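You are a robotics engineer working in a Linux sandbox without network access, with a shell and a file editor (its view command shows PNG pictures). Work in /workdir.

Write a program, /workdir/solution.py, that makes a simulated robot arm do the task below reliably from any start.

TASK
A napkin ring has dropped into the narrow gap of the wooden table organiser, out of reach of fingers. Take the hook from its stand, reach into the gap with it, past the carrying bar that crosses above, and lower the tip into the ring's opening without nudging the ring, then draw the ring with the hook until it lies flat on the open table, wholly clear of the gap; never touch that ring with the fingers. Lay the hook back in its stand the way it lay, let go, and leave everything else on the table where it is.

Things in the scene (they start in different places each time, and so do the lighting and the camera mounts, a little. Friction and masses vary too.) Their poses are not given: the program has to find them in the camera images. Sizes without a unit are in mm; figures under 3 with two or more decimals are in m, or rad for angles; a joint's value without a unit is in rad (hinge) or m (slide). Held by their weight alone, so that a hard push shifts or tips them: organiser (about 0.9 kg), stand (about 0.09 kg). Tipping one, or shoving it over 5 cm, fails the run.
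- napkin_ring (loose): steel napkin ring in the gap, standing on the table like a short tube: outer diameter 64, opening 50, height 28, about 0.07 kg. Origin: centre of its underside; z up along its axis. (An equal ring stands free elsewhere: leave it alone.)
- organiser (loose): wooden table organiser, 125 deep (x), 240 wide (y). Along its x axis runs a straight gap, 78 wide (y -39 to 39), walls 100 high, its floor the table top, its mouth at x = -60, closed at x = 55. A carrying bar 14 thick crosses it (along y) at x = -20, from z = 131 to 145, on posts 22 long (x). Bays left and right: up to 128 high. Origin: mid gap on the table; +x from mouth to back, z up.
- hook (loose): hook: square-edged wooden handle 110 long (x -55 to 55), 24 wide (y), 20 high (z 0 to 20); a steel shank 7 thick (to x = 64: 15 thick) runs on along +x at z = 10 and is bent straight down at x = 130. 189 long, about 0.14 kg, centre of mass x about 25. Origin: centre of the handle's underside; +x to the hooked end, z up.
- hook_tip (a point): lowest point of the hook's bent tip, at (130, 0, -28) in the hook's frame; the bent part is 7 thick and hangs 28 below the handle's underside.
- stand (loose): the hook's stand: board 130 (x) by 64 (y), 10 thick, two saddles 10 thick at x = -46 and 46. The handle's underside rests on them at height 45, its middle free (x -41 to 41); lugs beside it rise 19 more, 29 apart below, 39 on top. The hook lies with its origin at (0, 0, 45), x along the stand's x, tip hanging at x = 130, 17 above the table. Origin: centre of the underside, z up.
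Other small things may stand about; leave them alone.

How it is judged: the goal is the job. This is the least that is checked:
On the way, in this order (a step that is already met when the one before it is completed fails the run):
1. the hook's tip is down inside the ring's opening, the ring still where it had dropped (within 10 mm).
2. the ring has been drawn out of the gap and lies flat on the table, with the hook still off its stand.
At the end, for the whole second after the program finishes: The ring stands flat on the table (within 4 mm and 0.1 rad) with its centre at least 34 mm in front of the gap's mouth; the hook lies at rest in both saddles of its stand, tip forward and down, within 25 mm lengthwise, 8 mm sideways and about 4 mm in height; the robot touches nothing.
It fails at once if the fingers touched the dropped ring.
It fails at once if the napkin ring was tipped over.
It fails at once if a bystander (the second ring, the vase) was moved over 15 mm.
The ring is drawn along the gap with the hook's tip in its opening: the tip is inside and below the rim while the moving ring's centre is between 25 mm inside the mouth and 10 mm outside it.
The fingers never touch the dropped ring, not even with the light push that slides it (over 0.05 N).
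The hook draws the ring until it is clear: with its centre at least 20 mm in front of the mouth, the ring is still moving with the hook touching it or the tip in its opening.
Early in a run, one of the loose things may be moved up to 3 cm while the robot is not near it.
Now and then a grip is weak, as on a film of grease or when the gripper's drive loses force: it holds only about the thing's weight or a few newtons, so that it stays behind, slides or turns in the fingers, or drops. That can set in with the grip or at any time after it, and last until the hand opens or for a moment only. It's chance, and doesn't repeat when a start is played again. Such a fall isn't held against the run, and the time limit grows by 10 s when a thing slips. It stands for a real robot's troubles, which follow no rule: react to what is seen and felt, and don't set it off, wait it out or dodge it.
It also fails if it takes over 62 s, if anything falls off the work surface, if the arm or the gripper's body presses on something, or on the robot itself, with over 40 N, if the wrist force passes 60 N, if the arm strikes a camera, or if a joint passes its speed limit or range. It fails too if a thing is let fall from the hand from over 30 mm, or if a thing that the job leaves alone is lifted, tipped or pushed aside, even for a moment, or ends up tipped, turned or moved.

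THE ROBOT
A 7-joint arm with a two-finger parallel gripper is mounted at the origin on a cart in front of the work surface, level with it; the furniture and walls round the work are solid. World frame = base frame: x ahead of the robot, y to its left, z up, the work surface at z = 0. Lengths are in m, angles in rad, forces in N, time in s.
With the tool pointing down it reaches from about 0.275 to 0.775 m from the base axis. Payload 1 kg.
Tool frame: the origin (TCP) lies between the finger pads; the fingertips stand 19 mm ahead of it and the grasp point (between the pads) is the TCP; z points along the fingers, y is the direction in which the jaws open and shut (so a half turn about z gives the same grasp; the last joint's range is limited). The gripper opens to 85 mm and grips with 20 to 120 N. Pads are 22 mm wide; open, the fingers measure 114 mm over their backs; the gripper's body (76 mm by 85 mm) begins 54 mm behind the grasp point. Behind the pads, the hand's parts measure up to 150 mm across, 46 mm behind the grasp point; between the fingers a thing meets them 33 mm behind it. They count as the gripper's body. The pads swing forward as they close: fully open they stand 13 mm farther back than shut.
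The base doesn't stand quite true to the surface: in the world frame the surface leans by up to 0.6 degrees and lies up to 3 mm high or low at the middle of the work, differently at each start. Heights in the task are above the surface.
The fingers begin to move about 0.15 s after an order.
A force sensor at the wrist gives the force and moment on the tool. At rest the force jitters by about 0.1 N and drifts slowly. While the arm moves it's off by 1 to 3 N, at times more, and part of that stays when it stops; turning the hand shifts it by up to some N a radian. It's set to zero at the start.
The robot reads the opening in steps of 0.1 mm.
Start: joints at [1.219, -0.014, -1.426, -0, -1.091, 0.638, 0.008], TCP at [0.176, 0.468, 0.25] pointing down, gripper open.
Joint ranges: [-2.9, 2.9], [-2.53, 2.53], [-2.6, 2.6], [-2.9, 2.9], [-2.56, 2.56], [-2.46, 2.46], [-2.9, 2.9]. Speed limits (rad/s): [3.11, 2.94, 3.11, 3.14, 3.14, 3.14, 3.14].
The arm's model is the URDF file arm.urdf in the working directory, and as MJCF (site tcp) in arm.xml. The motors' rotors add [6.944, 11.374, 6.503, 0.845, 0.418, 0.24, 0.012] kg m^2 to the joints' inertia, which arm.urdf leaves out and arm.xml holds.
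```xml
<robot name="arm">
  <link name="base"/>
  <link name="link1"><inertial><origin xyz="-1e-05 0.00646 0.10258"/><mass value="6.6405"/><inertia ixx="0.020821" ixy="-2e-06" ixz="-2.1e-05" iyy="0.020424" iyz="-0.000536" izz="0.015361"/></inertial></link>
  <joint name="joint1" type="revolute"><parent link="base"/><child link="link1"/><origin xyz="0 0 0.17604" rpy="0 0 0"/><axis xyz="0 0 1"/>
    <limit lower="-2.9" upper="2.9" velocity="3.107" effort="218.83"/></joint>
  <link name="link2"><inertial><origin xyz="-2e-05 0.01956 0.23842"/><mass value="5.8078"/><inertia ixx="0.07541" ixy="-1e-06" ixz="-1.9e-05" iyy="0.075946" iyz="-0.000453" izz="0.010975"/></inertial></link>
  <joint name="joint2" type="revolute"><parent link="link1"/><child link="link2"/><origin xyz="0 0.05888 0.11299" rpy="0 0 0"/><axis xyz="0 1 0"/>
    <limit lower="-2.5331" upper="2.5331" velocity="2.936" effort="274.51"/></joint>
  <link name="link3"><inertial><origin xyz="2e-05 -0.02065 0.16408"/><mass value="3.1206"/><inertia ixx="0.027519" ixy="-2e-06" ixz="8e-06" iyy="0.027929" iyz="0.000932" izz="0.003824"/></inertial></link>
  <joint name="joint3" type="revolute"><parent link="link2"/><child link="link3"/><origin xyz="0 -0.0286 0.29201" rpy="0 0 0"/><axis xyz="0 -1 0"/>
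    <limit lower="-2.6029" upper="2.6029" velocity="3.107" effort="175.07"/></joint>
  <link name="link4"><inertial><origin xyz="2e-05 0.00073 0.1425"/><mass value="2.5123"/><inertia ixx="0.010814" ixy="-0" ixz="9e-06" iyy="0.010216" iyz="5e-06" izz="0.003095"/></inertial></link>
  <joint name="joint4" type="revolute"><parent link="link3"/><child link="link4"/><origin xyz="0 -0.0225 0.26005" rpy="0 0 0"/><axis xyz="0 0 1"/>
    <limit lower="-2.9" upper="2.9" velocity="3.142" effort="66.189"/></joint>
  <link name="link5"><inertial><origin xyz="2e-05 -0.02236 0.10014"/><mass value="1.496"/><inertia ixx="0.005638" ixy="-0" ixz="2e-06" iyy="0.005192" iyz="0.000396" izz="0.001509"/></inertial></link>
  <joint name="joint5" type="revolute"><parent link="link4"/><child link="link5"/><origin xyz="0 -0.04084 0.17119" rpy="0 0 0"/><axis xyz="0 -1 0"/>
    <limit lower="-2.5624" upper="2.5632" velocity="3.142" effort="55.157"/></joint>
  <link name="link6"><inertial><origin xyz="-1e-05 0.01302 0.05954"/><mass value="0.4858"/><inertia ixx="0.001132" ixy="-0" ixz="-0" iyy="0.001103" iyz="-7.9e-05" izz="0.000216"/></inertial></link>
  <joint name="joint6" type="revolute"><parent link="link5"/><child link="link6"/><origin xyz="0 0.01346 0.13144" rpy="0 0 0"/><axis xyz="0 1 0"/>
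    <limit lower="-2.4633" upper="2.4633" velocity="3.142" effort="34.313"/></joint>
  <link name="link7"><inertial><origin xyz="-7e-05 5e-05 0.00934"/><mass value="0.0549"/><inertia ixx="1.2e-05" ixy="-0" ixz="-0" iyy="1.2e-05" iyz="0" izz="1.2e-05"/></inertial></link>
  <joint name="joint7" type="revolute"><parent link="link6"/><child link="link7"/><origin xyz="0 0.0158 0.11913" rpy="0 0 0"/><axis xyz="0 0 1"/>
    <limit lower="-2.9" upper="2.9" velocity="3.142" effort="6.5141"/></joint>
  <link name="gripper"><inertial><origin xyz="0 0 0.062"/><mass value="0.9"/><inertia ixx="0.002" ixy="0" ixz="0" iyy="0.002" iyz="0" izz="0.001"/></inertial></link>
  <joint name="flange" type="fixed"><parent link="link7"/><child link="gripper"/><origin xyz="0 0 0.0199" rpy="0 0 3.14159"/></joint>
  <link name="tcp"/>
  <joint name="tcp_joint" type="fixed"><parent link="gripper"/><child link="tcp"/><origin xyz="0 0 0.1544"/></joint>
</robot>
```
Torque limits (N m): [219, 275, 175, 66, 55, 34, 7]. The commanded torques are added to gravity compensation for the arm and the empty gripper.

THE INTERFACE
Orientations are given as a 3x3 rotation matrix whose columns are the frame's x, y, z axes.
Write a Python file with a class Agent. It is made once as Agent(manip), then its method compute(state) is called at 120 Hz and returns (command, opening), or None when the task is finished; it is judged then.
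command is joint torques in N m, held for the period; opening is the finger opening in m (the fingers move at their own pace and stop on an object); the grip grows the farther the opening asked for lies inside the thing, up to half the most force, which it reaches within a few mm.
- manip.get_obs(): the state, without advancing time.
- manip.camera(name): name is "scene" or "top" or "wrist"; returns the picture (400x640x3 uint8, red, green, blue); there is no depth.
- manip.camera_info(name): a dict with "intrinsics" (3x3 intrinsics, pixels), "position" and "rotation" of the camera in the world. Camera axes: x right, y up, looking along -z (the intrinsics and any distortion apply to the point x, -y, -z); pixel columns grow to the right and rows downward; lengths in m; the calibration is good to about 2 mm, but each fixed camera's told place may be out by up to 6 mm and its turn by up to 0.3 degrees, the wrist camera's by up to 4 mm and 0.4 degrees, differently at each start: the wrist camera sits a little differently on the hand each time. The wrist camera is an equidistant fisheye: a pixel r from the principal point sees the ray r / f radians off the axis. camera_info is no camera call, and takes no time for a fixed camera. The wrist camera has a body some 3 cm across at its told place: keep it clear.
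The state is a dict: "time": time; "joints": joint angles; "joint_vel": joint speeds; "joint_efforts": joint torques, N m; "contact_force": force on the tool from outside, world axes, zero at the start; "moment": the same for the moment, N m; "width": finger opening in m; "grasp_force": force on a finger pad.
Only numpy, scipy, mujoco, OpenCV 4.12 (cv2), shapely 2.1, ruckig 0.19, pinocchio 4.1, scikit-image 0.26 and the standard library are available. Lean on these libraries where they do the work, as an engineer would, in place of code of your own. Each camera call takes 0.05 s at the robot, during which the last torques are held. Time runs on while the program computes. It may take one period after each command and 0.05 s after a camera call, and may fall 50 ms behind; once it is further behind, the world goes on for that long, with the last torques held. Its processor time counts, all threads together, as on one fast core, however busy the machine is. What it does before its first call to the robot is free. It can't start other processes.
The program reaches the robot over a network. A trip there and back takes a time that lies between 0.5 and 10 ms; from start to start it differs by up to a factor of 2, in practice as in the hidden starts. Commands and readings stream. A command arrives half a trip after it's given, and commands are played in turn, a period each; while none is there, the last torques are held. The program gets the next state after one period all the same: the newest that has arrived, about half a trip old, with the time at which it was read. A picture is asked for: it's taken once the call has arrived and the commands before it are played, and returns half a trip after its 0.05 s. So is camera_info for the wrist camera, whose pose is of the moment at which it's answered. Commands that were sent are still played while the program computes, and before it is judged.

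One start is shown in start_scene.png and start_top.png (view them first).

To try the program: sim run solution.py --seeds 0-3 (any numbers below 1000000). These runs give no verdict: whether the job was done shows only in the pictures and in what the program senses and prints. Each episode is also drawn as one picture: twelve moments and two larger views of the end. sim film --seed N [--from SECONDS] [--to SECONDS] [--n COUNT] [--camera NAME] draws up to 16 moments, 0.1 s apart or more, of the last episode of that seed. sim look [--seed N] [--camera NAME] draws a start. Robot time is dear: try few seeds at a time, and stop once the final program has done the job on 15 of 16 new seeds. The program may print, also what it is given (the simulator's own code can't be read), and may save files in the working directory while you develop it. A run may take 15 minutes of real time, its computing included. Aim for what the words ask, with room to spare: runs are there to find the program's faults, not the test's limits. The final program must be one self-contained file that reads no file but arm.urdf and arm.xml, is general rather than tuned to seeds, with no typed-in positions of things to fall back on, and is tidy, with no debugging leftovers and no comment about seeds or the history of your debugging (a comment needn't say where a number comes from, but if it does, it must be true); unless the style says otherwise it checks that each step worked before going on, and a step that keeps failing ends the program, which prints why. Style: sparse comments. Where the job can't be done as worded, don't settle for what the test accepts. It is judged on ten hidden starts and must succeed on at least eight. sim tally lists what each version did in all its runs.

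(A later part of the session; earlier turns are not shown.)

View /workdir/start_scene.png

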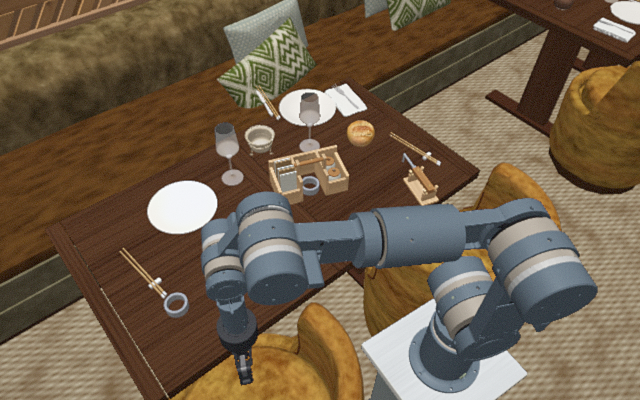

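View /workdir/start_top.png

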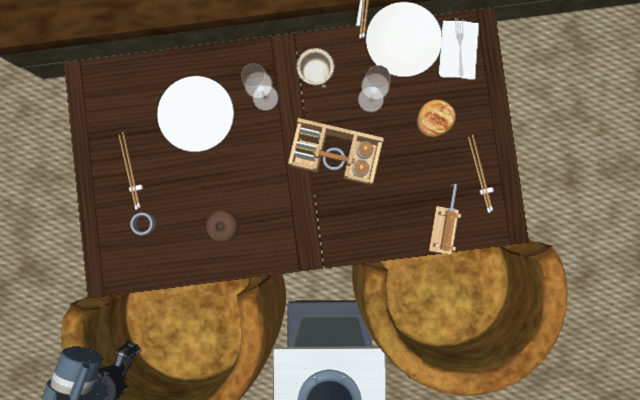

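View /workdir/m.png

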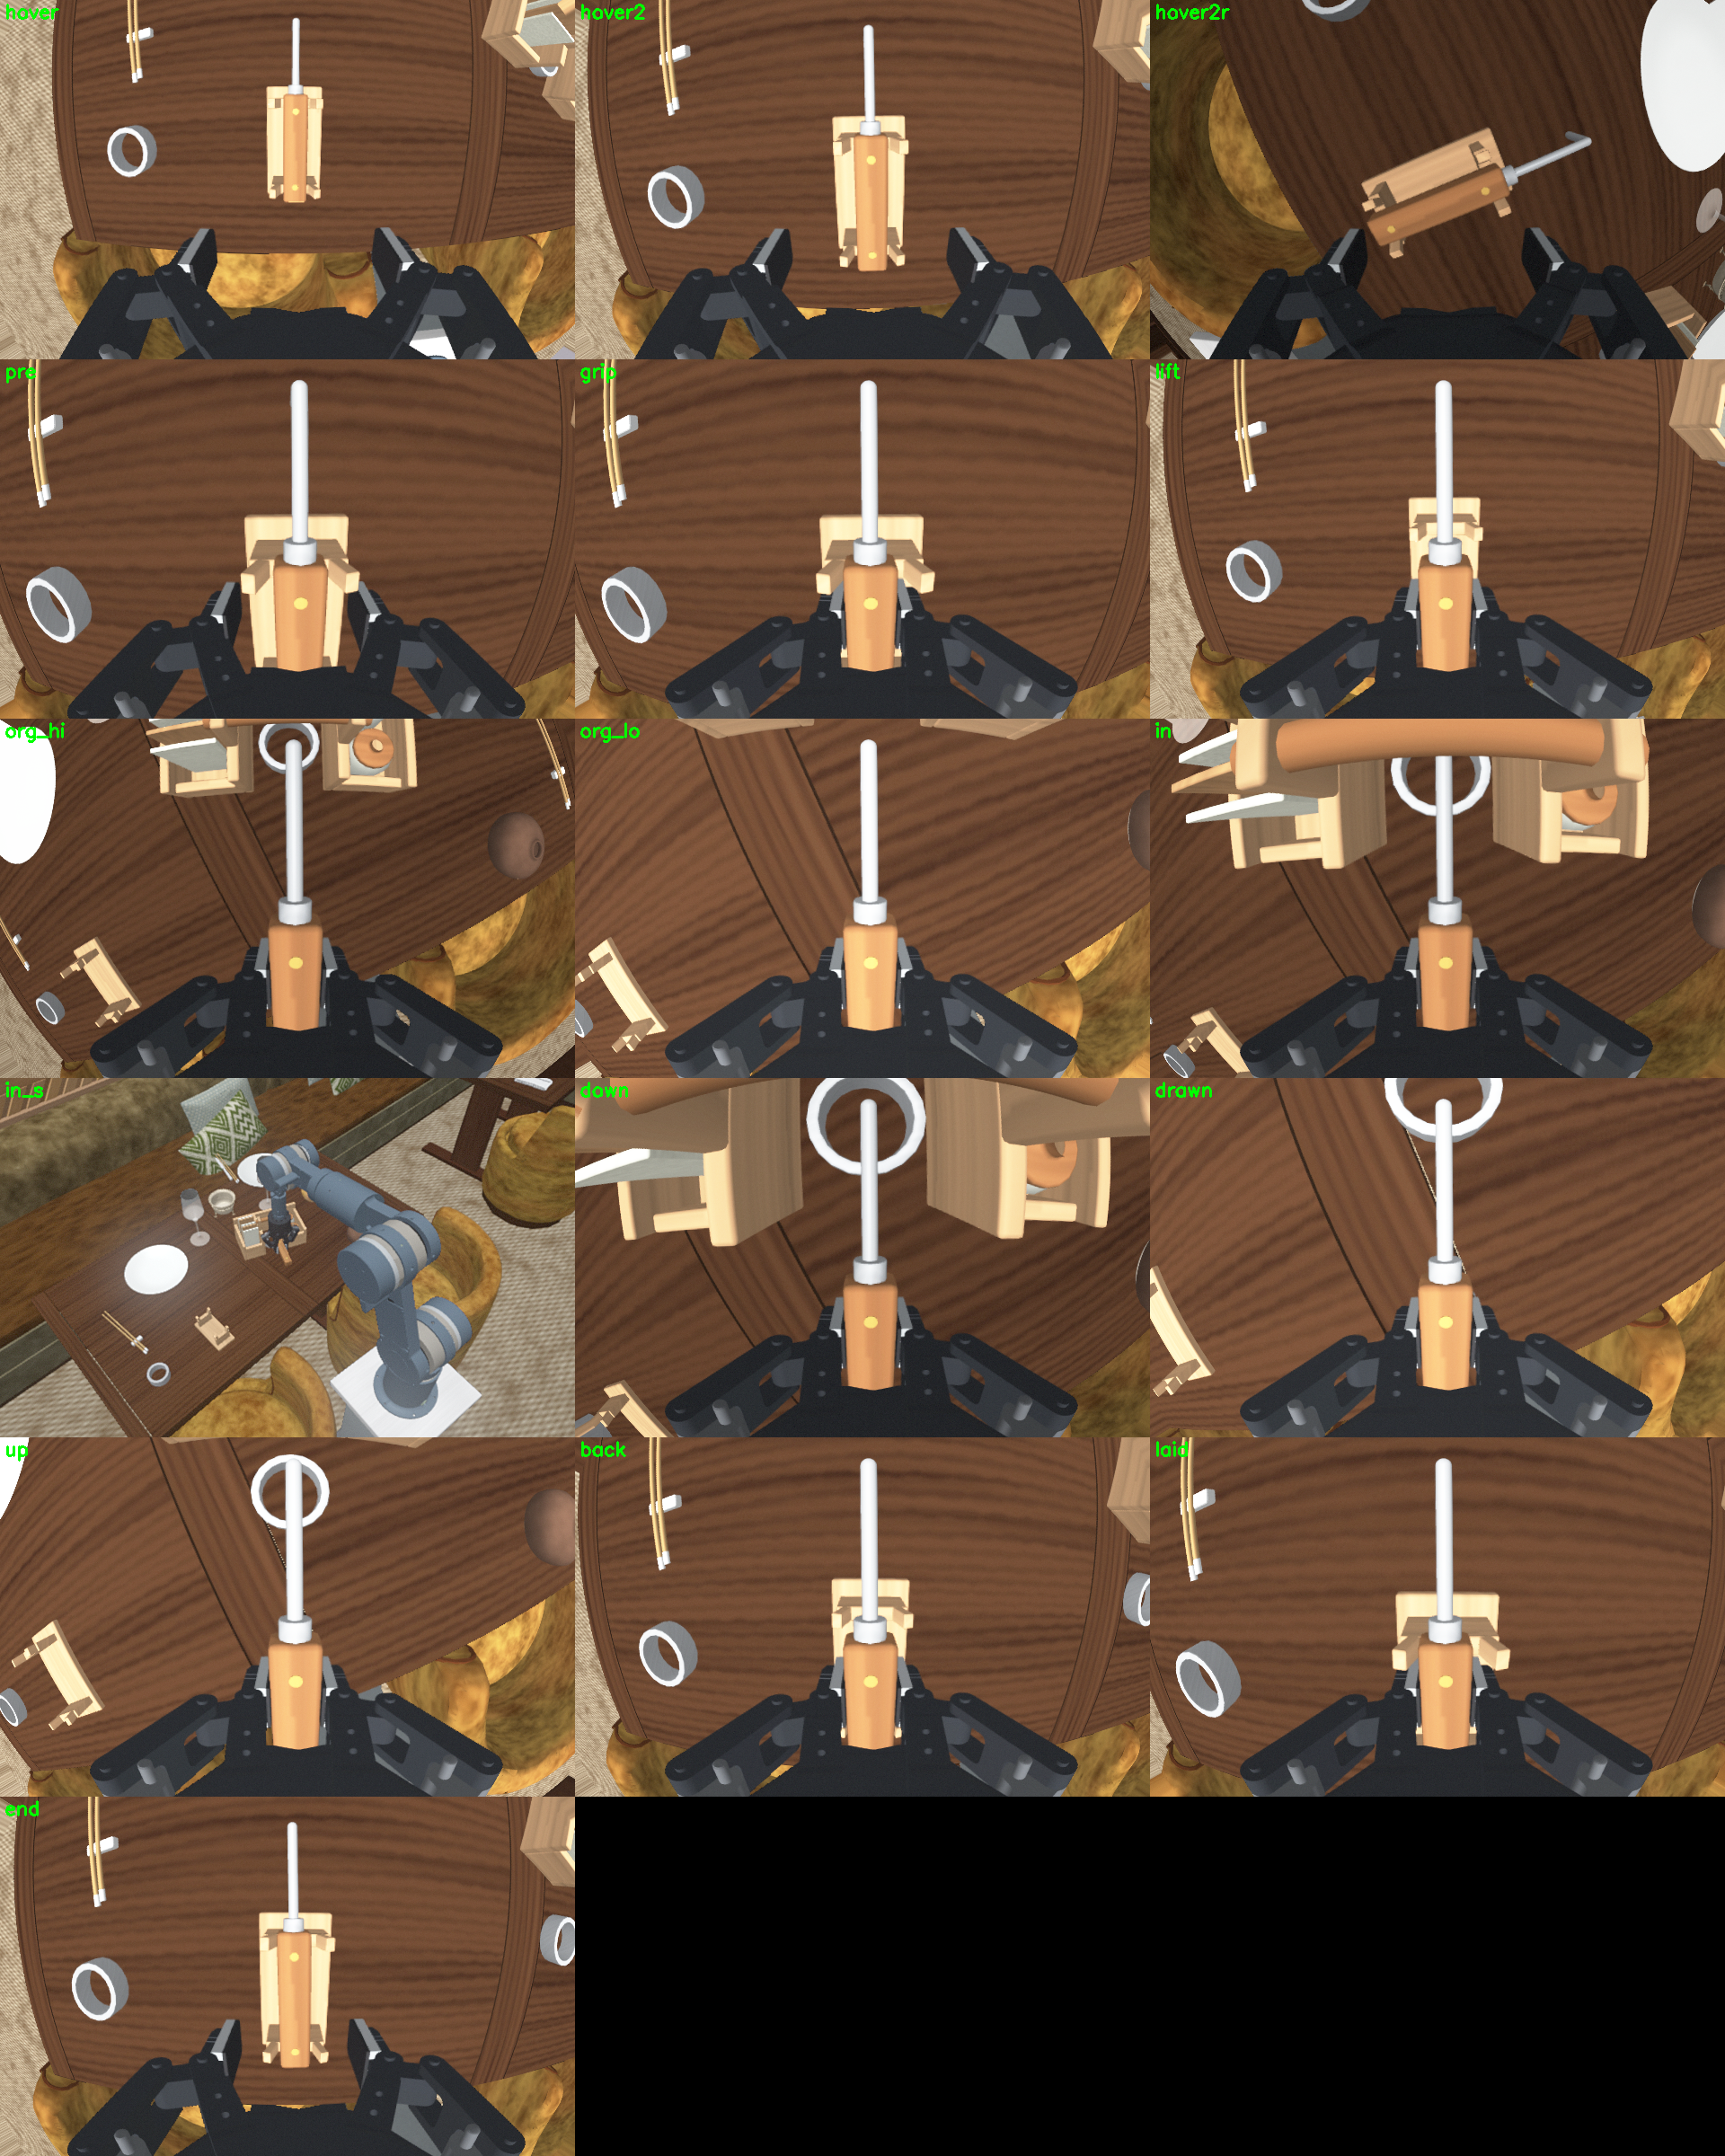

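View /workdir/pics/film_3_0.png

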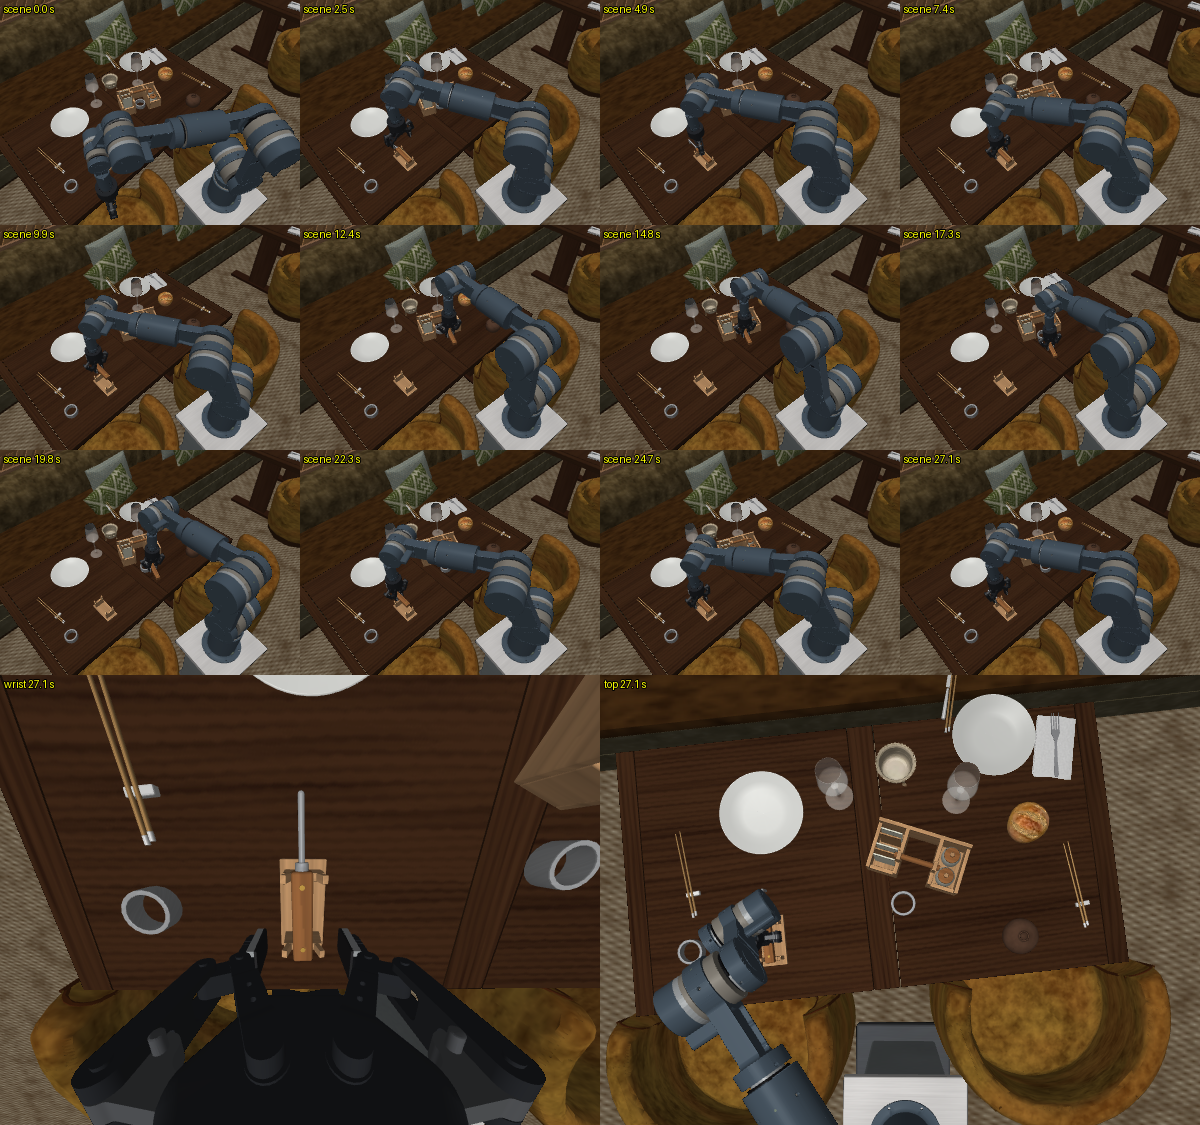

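```bash
cd /workdir; cat > dev/fr.py <<'E'
import pickle,numpy as np,mujoco,cv2
from scipy.ndimage import gaussian_filter1d as g
np.set_printoptions(precision=3,suppress=True,linewidth=200)
log,sh=pickle.load(open('data/p1.pkl','rb'))
m=mujoco.MjModel.from_xml_path('arm.xml');m.opt.gravity[:]=0;d=mujoco.MjData(m)
q=np.array([l['joints'] for l in log]);v=np.array([l['joint_vel'] for l in log]);tau=np.array([l['tau'] for l in log]);t=np.array([l['time'] for l in log])
print('noise',v[5:25].std(0),q[5:25].std(0)*1e3,tau[5:25].std(0), np.unique(np.round(np.diff(t),3),return_counts=True))
vs=g(v,3,axis=0);a=np.gradient(vs,axis=0)*120;ts=g(np.roll(tau,1,0),3,axis=0);r=[]
for i in range(len(q)):
    d.qpos[:]=q[i];d.qvel[:]=vs[i];d.qacc[:]=a[i];mujoco.mj_inverse(m,d);r.append(ts[i]-d.qfrc_inverse)
r=np.array(r)
for j in range(7):
    k=abs(vs[:,j])>.03
    if k.sum()<10: continue
    A=np.c_[np.sign(vs[k,j]),vs[k,j],np.ones(k.sum()),a[k,j]];x=np.linalg.lstsq(A,r[k,j])[0];print(j,x,(A@x-r[k,j]).std())
print(q[::200])
S={s['tag']:s for s in sh}
for s in sh:
    if s['c']=='wrist': print(s['tag'],s['T'][:3,:3].T@(s['info']['position']-s['T'][:3,3])*1e3,(s['T'][:3,:3].T@s['info']['rotation']).ravel())
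def c(t,x,y,w,h,f): return cv2.resize(S[t]['im'][y:y+h,x:x+w,::-1],None,fx=f,fy=f,interpolation=cv2.INTER_CUBIC)
cv2.imwrite('m.png',np.vstack([np.hstack([c('hover2r',220,120,300,200,3),c('hover2',170,110,300,200,3)]),np.hstack([c('org_hi',170,0,300,200,3),c('lift',170,130,300,200,3)])]))
E
python dev/fr.py
```

View /workdir/m.png

```text
noise [0.002 0.002 0.002 0.002 0.001 0.002 0.002] [0.002 0.002 0.002 0.001 0.002 0.001 0.002] [0.72  1.007 0.639 0.07  0.03  0.018 0.001] (array([0.008, 0.058, 0.067]), array([2952,   13,    4]))
0 [ 7.602  4.574 -0.003 -0.057] 0.13602102904500812
1 [17.363 11.306 -0.674 -0.161] 0.5293668026402446
2 [ 9.718  6.273  0.635 -0.052] 0.3447669330304216
4 [ 1.966  0.769  0.053 -0.008] 0.041725244925028646
5 [ 1.319  0.471  0.025 -0.005] 0.02260937694699155
6 [ 0.344  0.22   0.    -0.001] 0.00839125192578562
[[ 1.219 -0.014 -1.427  0.    -1.091  0.638  0.008]
 [ 0.706  0.18  -1.299  0.    -0.992  0.668  0.415]
 [ 0.612  0.366 -1.268  0.    -0.883  0.625  0.514]
 [ 0.612  0.366 -1.266  0.    -0.886  0.623 -0.546]
 [ 0.597  0.49  -1.284  0.    -0.812  0.557  0.488]
 [ 0.597  0.475 -1.274  0.    -0.815  0.563  0.488]
 [ 0.469  0.297 -1.309  0.    -0.923  0.615  0.488]
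 [ 0.041  0.147 -1.374  0.    -1.003  0.62   0.355]
 [ 0.043  0.224 -1.529  0.    -0.924  0.461  0.355]
 [ 0.014  0.39  -1.386  0.    -0.85   0.522  0.327]
 [ 0.059  0.189 -1.631  0.    -0.925  0.397  0.327]
 [ 0.085  0.088 -1.737  0.    -0.966  0.347  0.361]
 [ 0.195  0.047 -1.612  0.    -1.02   0.466  0.387]
 [ 0.597  0.433 -1.229  0.    -0.85   0.629  0.474]
 [ 0.597  0.488 -1.284  0.    -0.81   0.56   0.474]]
w0 [  72.266   -0.935 -123.808] [-0.     0.959  0.283  1.     0.     0.001  0.001  0.283 -0.959]
hover [  72.266   -0.932 -123.804] [-0.     0.959  0.283  1.     0.     0.001  0.001  0.283 -0.959]
hover2 [  72.264   -0.937 -123.806] [-0.     0.959  0.283  1.     0.     0.001  0.001  0.283 -0.959]
hover2r [  72.298   -0.931 -123.884] [-0.     0.959  0.283  1.     0.     0.     0.     0.283 -0.959]
pre [  72.265   -0.936 -123.806] [-0.     0.959  0.283  1.     0.     0.001  0.001  0.283 -0.959]
grip [  72.265   -0.937 -123.807] [-0.     0.959  0.283  1.     0.     0.001  0.001  0.283 -0.959]
lift [  72.265   -0.936 -123.805] [-0.     0.959  0.283  1.     0.     0.001  0.001  0.283 -0.959]
org_hi [  72.264   -0.936 -123.805] [-0.     0.959  0.283  1.     0.     0.001  0.001  0.283 -0.959]
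org_lo [  72.266   -0.936 -123.808] [-0.     0.959  0.283  1.     0.     0.001  0.001  0.283 -0.959]
in [  72.264   -0.936 -123.805] [-0.     0.959  0.283  1.     0.     0.001  0.001  0.283 -0.959]
down [  72.268   -0.936 -123.81 ] [-0.     0.959  0.283  1.     0.     0.001  0.001  0.283 -0.959]
drawn [  72.264   -0.935 -123.803] [-0.     0.959  0.283  1.     0.     0.001  0.001  0.283 -0.959]
up [  72.266   -0.935 -123.806] [-0.     0.959  0.283  1.     0.     0.001  0.001  0.283 -0.959]
back [  72.266   -0.936 -123.807] [-0.     0.959  0.283  1.     0.     0.001  0.001  0.283 -0.959]
laid [  72.264   -0.937 -123.806] [-0.     0.959  0.283  1.     0.     0.001  0.001  0.283 -0.959]
end [  72.267   -0.936 -123.811] [-0.     0.959  0.283  1.     0.     0.001  0.001  0.283 -0.959]
```

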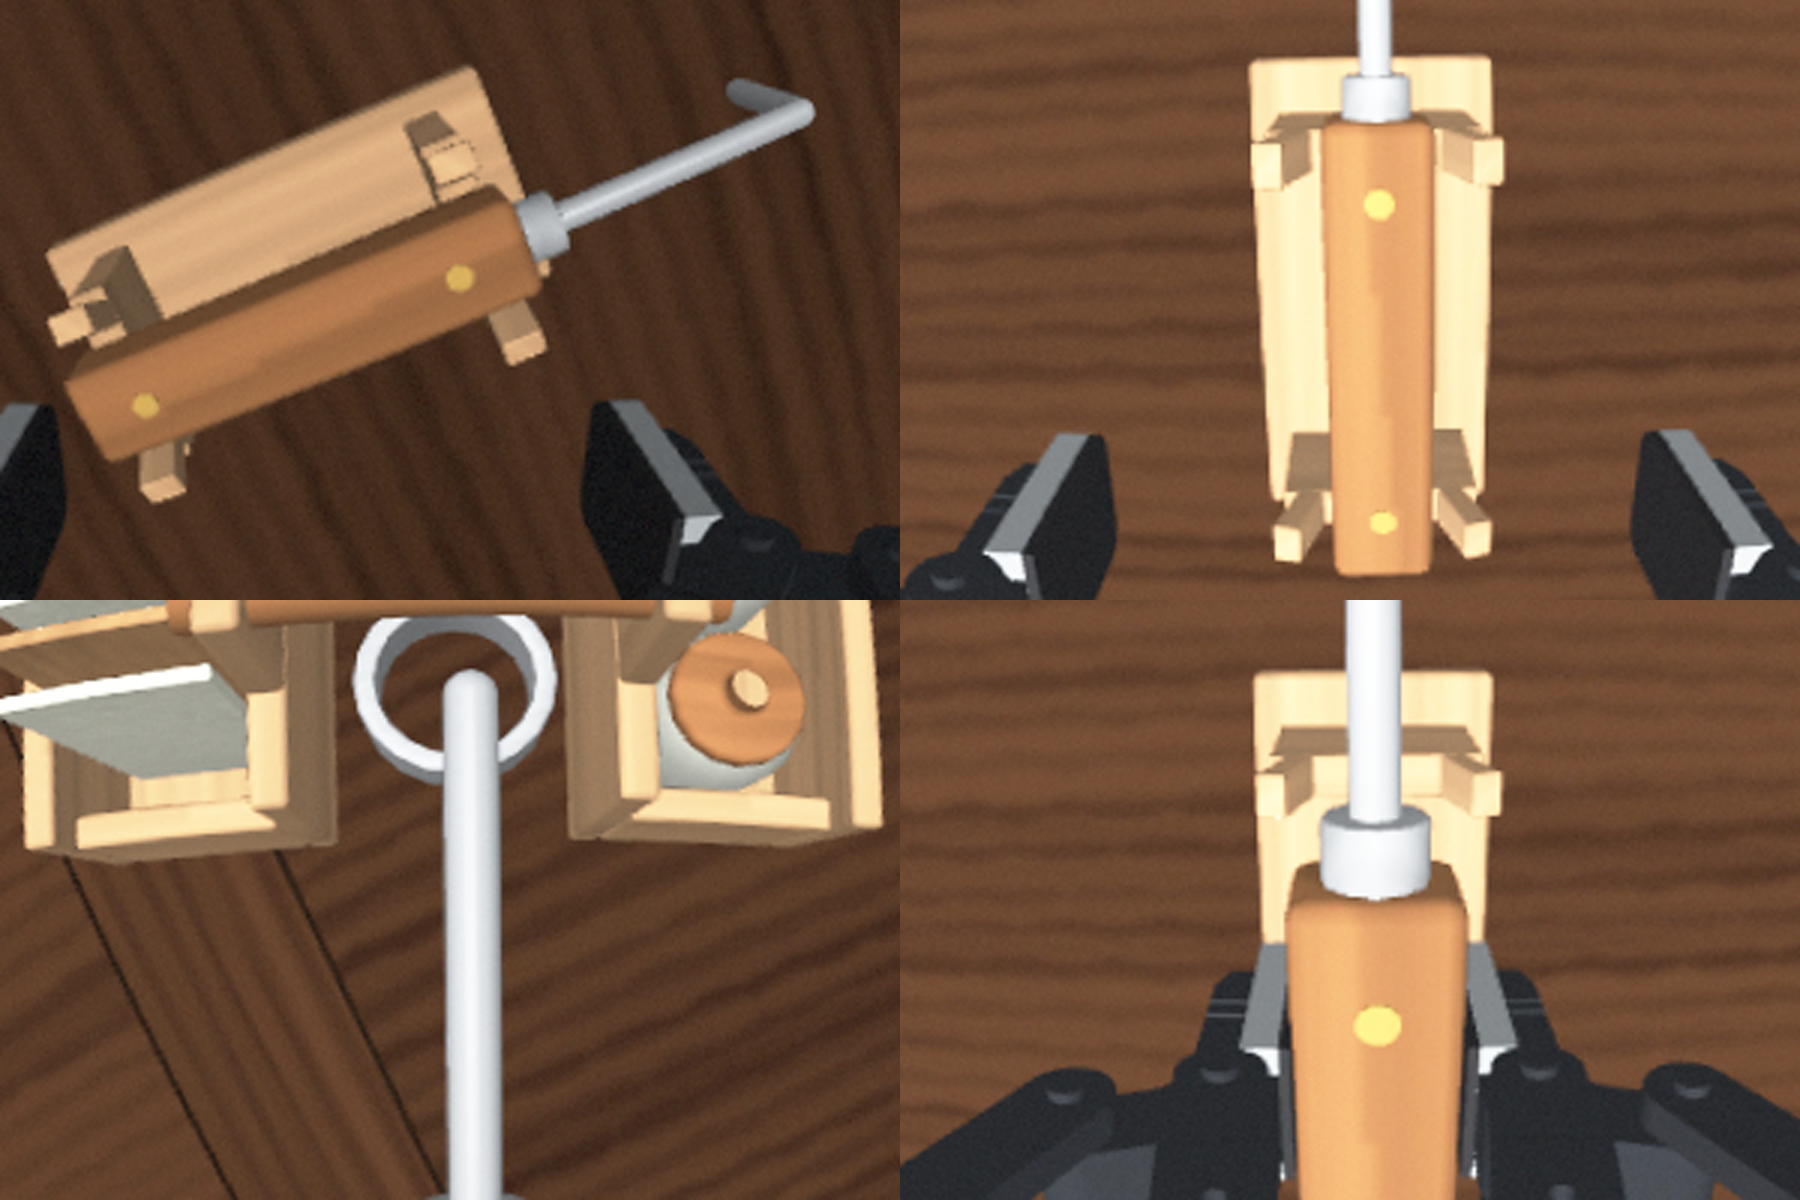

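```bash
cd /workdir; cat > dev/ov.py <<'E'
import pickle,numpy as np,cv2,itertools
log,sh=pickle.load(open('data/p1.pkl','rb'));S={s['tag']:s for s in sh};D=pickle.load(open('data/p0.pkl','rb'))
def proj(P,i,fish):
    c=(P-i['position'])@i['rotation']*[1,-1,-1];K=i['intrinsics']
    if fish:
        r=np.hypot(c[:,0],c[:,1]);u=c[:,:2]*(np.arctan2(r,c[:,2])/r)[:,None]
    else:u=c[:,:2]/c[:,2:]
    return u*K[0,0]+K[:2,2]
yaw=-.289;R=cv2.Rodrigues(np.array([0,0,yaw]))[0];o=np.array([.7032,-.0267,0])+R@[.012,0,0]
B=[(55,65,-120,120,0,100),(-60,55,39,47,0,100),(-60,55,-47,-39,0,100),(-60,55,112,120,0,100),(-60,55,-120,-112,0,100),(-27,-13,-55,55,131,145)]
out=[]
for im,i,fish,(x,y,w,h) in [(S['org_hi']['im'],S['org_hi']['info'],1,(160,0,320,160)),(S['in']['im'],S['in']['info'],1,(0,0,640,320)),(*D['top'],0,(260,110,180,90)),(*D['scene'],0,(230,130,160,80))]:
    f=960/w;a=cv2.resize(im[y:y+h,x:x+w,::-1],None,fx=f,fy=f,interpolation=cv2.INTER_CUBIC)
    for b in B:
        b=np.reshape(b,(3,2))
        for ax in range(3):
            for k in itertools.product((0,1),(0,1)):
                P=np.zeros((20,3));P[:,ax]=np.linspace(*b[ax],20);o1,o2=[j for j in range(3) if j!=ax];P[:,o1]=b[o1,k[0]];P[:,o2]=b[o2,k[1]]
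                u=(proj(P/1e3@R.T+o,i,fish)-[x,y]+.5)*f-.5
                cv2.polylines(a,[u.astype(np.int32)],False,(0,255,0),1)
    out.append(a)
cv2.imwrite('m.png',np.vstack([np.hstack(out[:2]),np.hstack(out[2:])]))
for k in range(1,13):
    im=cv2.imread(f'pics/look_{k}.png')[...,::-1];print(k,np.median(im[150:250,230:280].reshape(-1,3),0))
E
python dev/ov.py
```

View /workdir/m.png

```text
1 [80. 53. 35.]
2 [79. 54. 35.]
3 [81. 54. 36.]
4 [85. 57. 38.]
5 [67. 44. 29.]
6 [75. 51. 34.]
7 [77. 54. 38.]
8 [67. 44. 28.]
9 [71. 48. 33.]
10 [76. 51. 34.]
11 [82. 56. 40.]
12 [82. 54. 36.]
```

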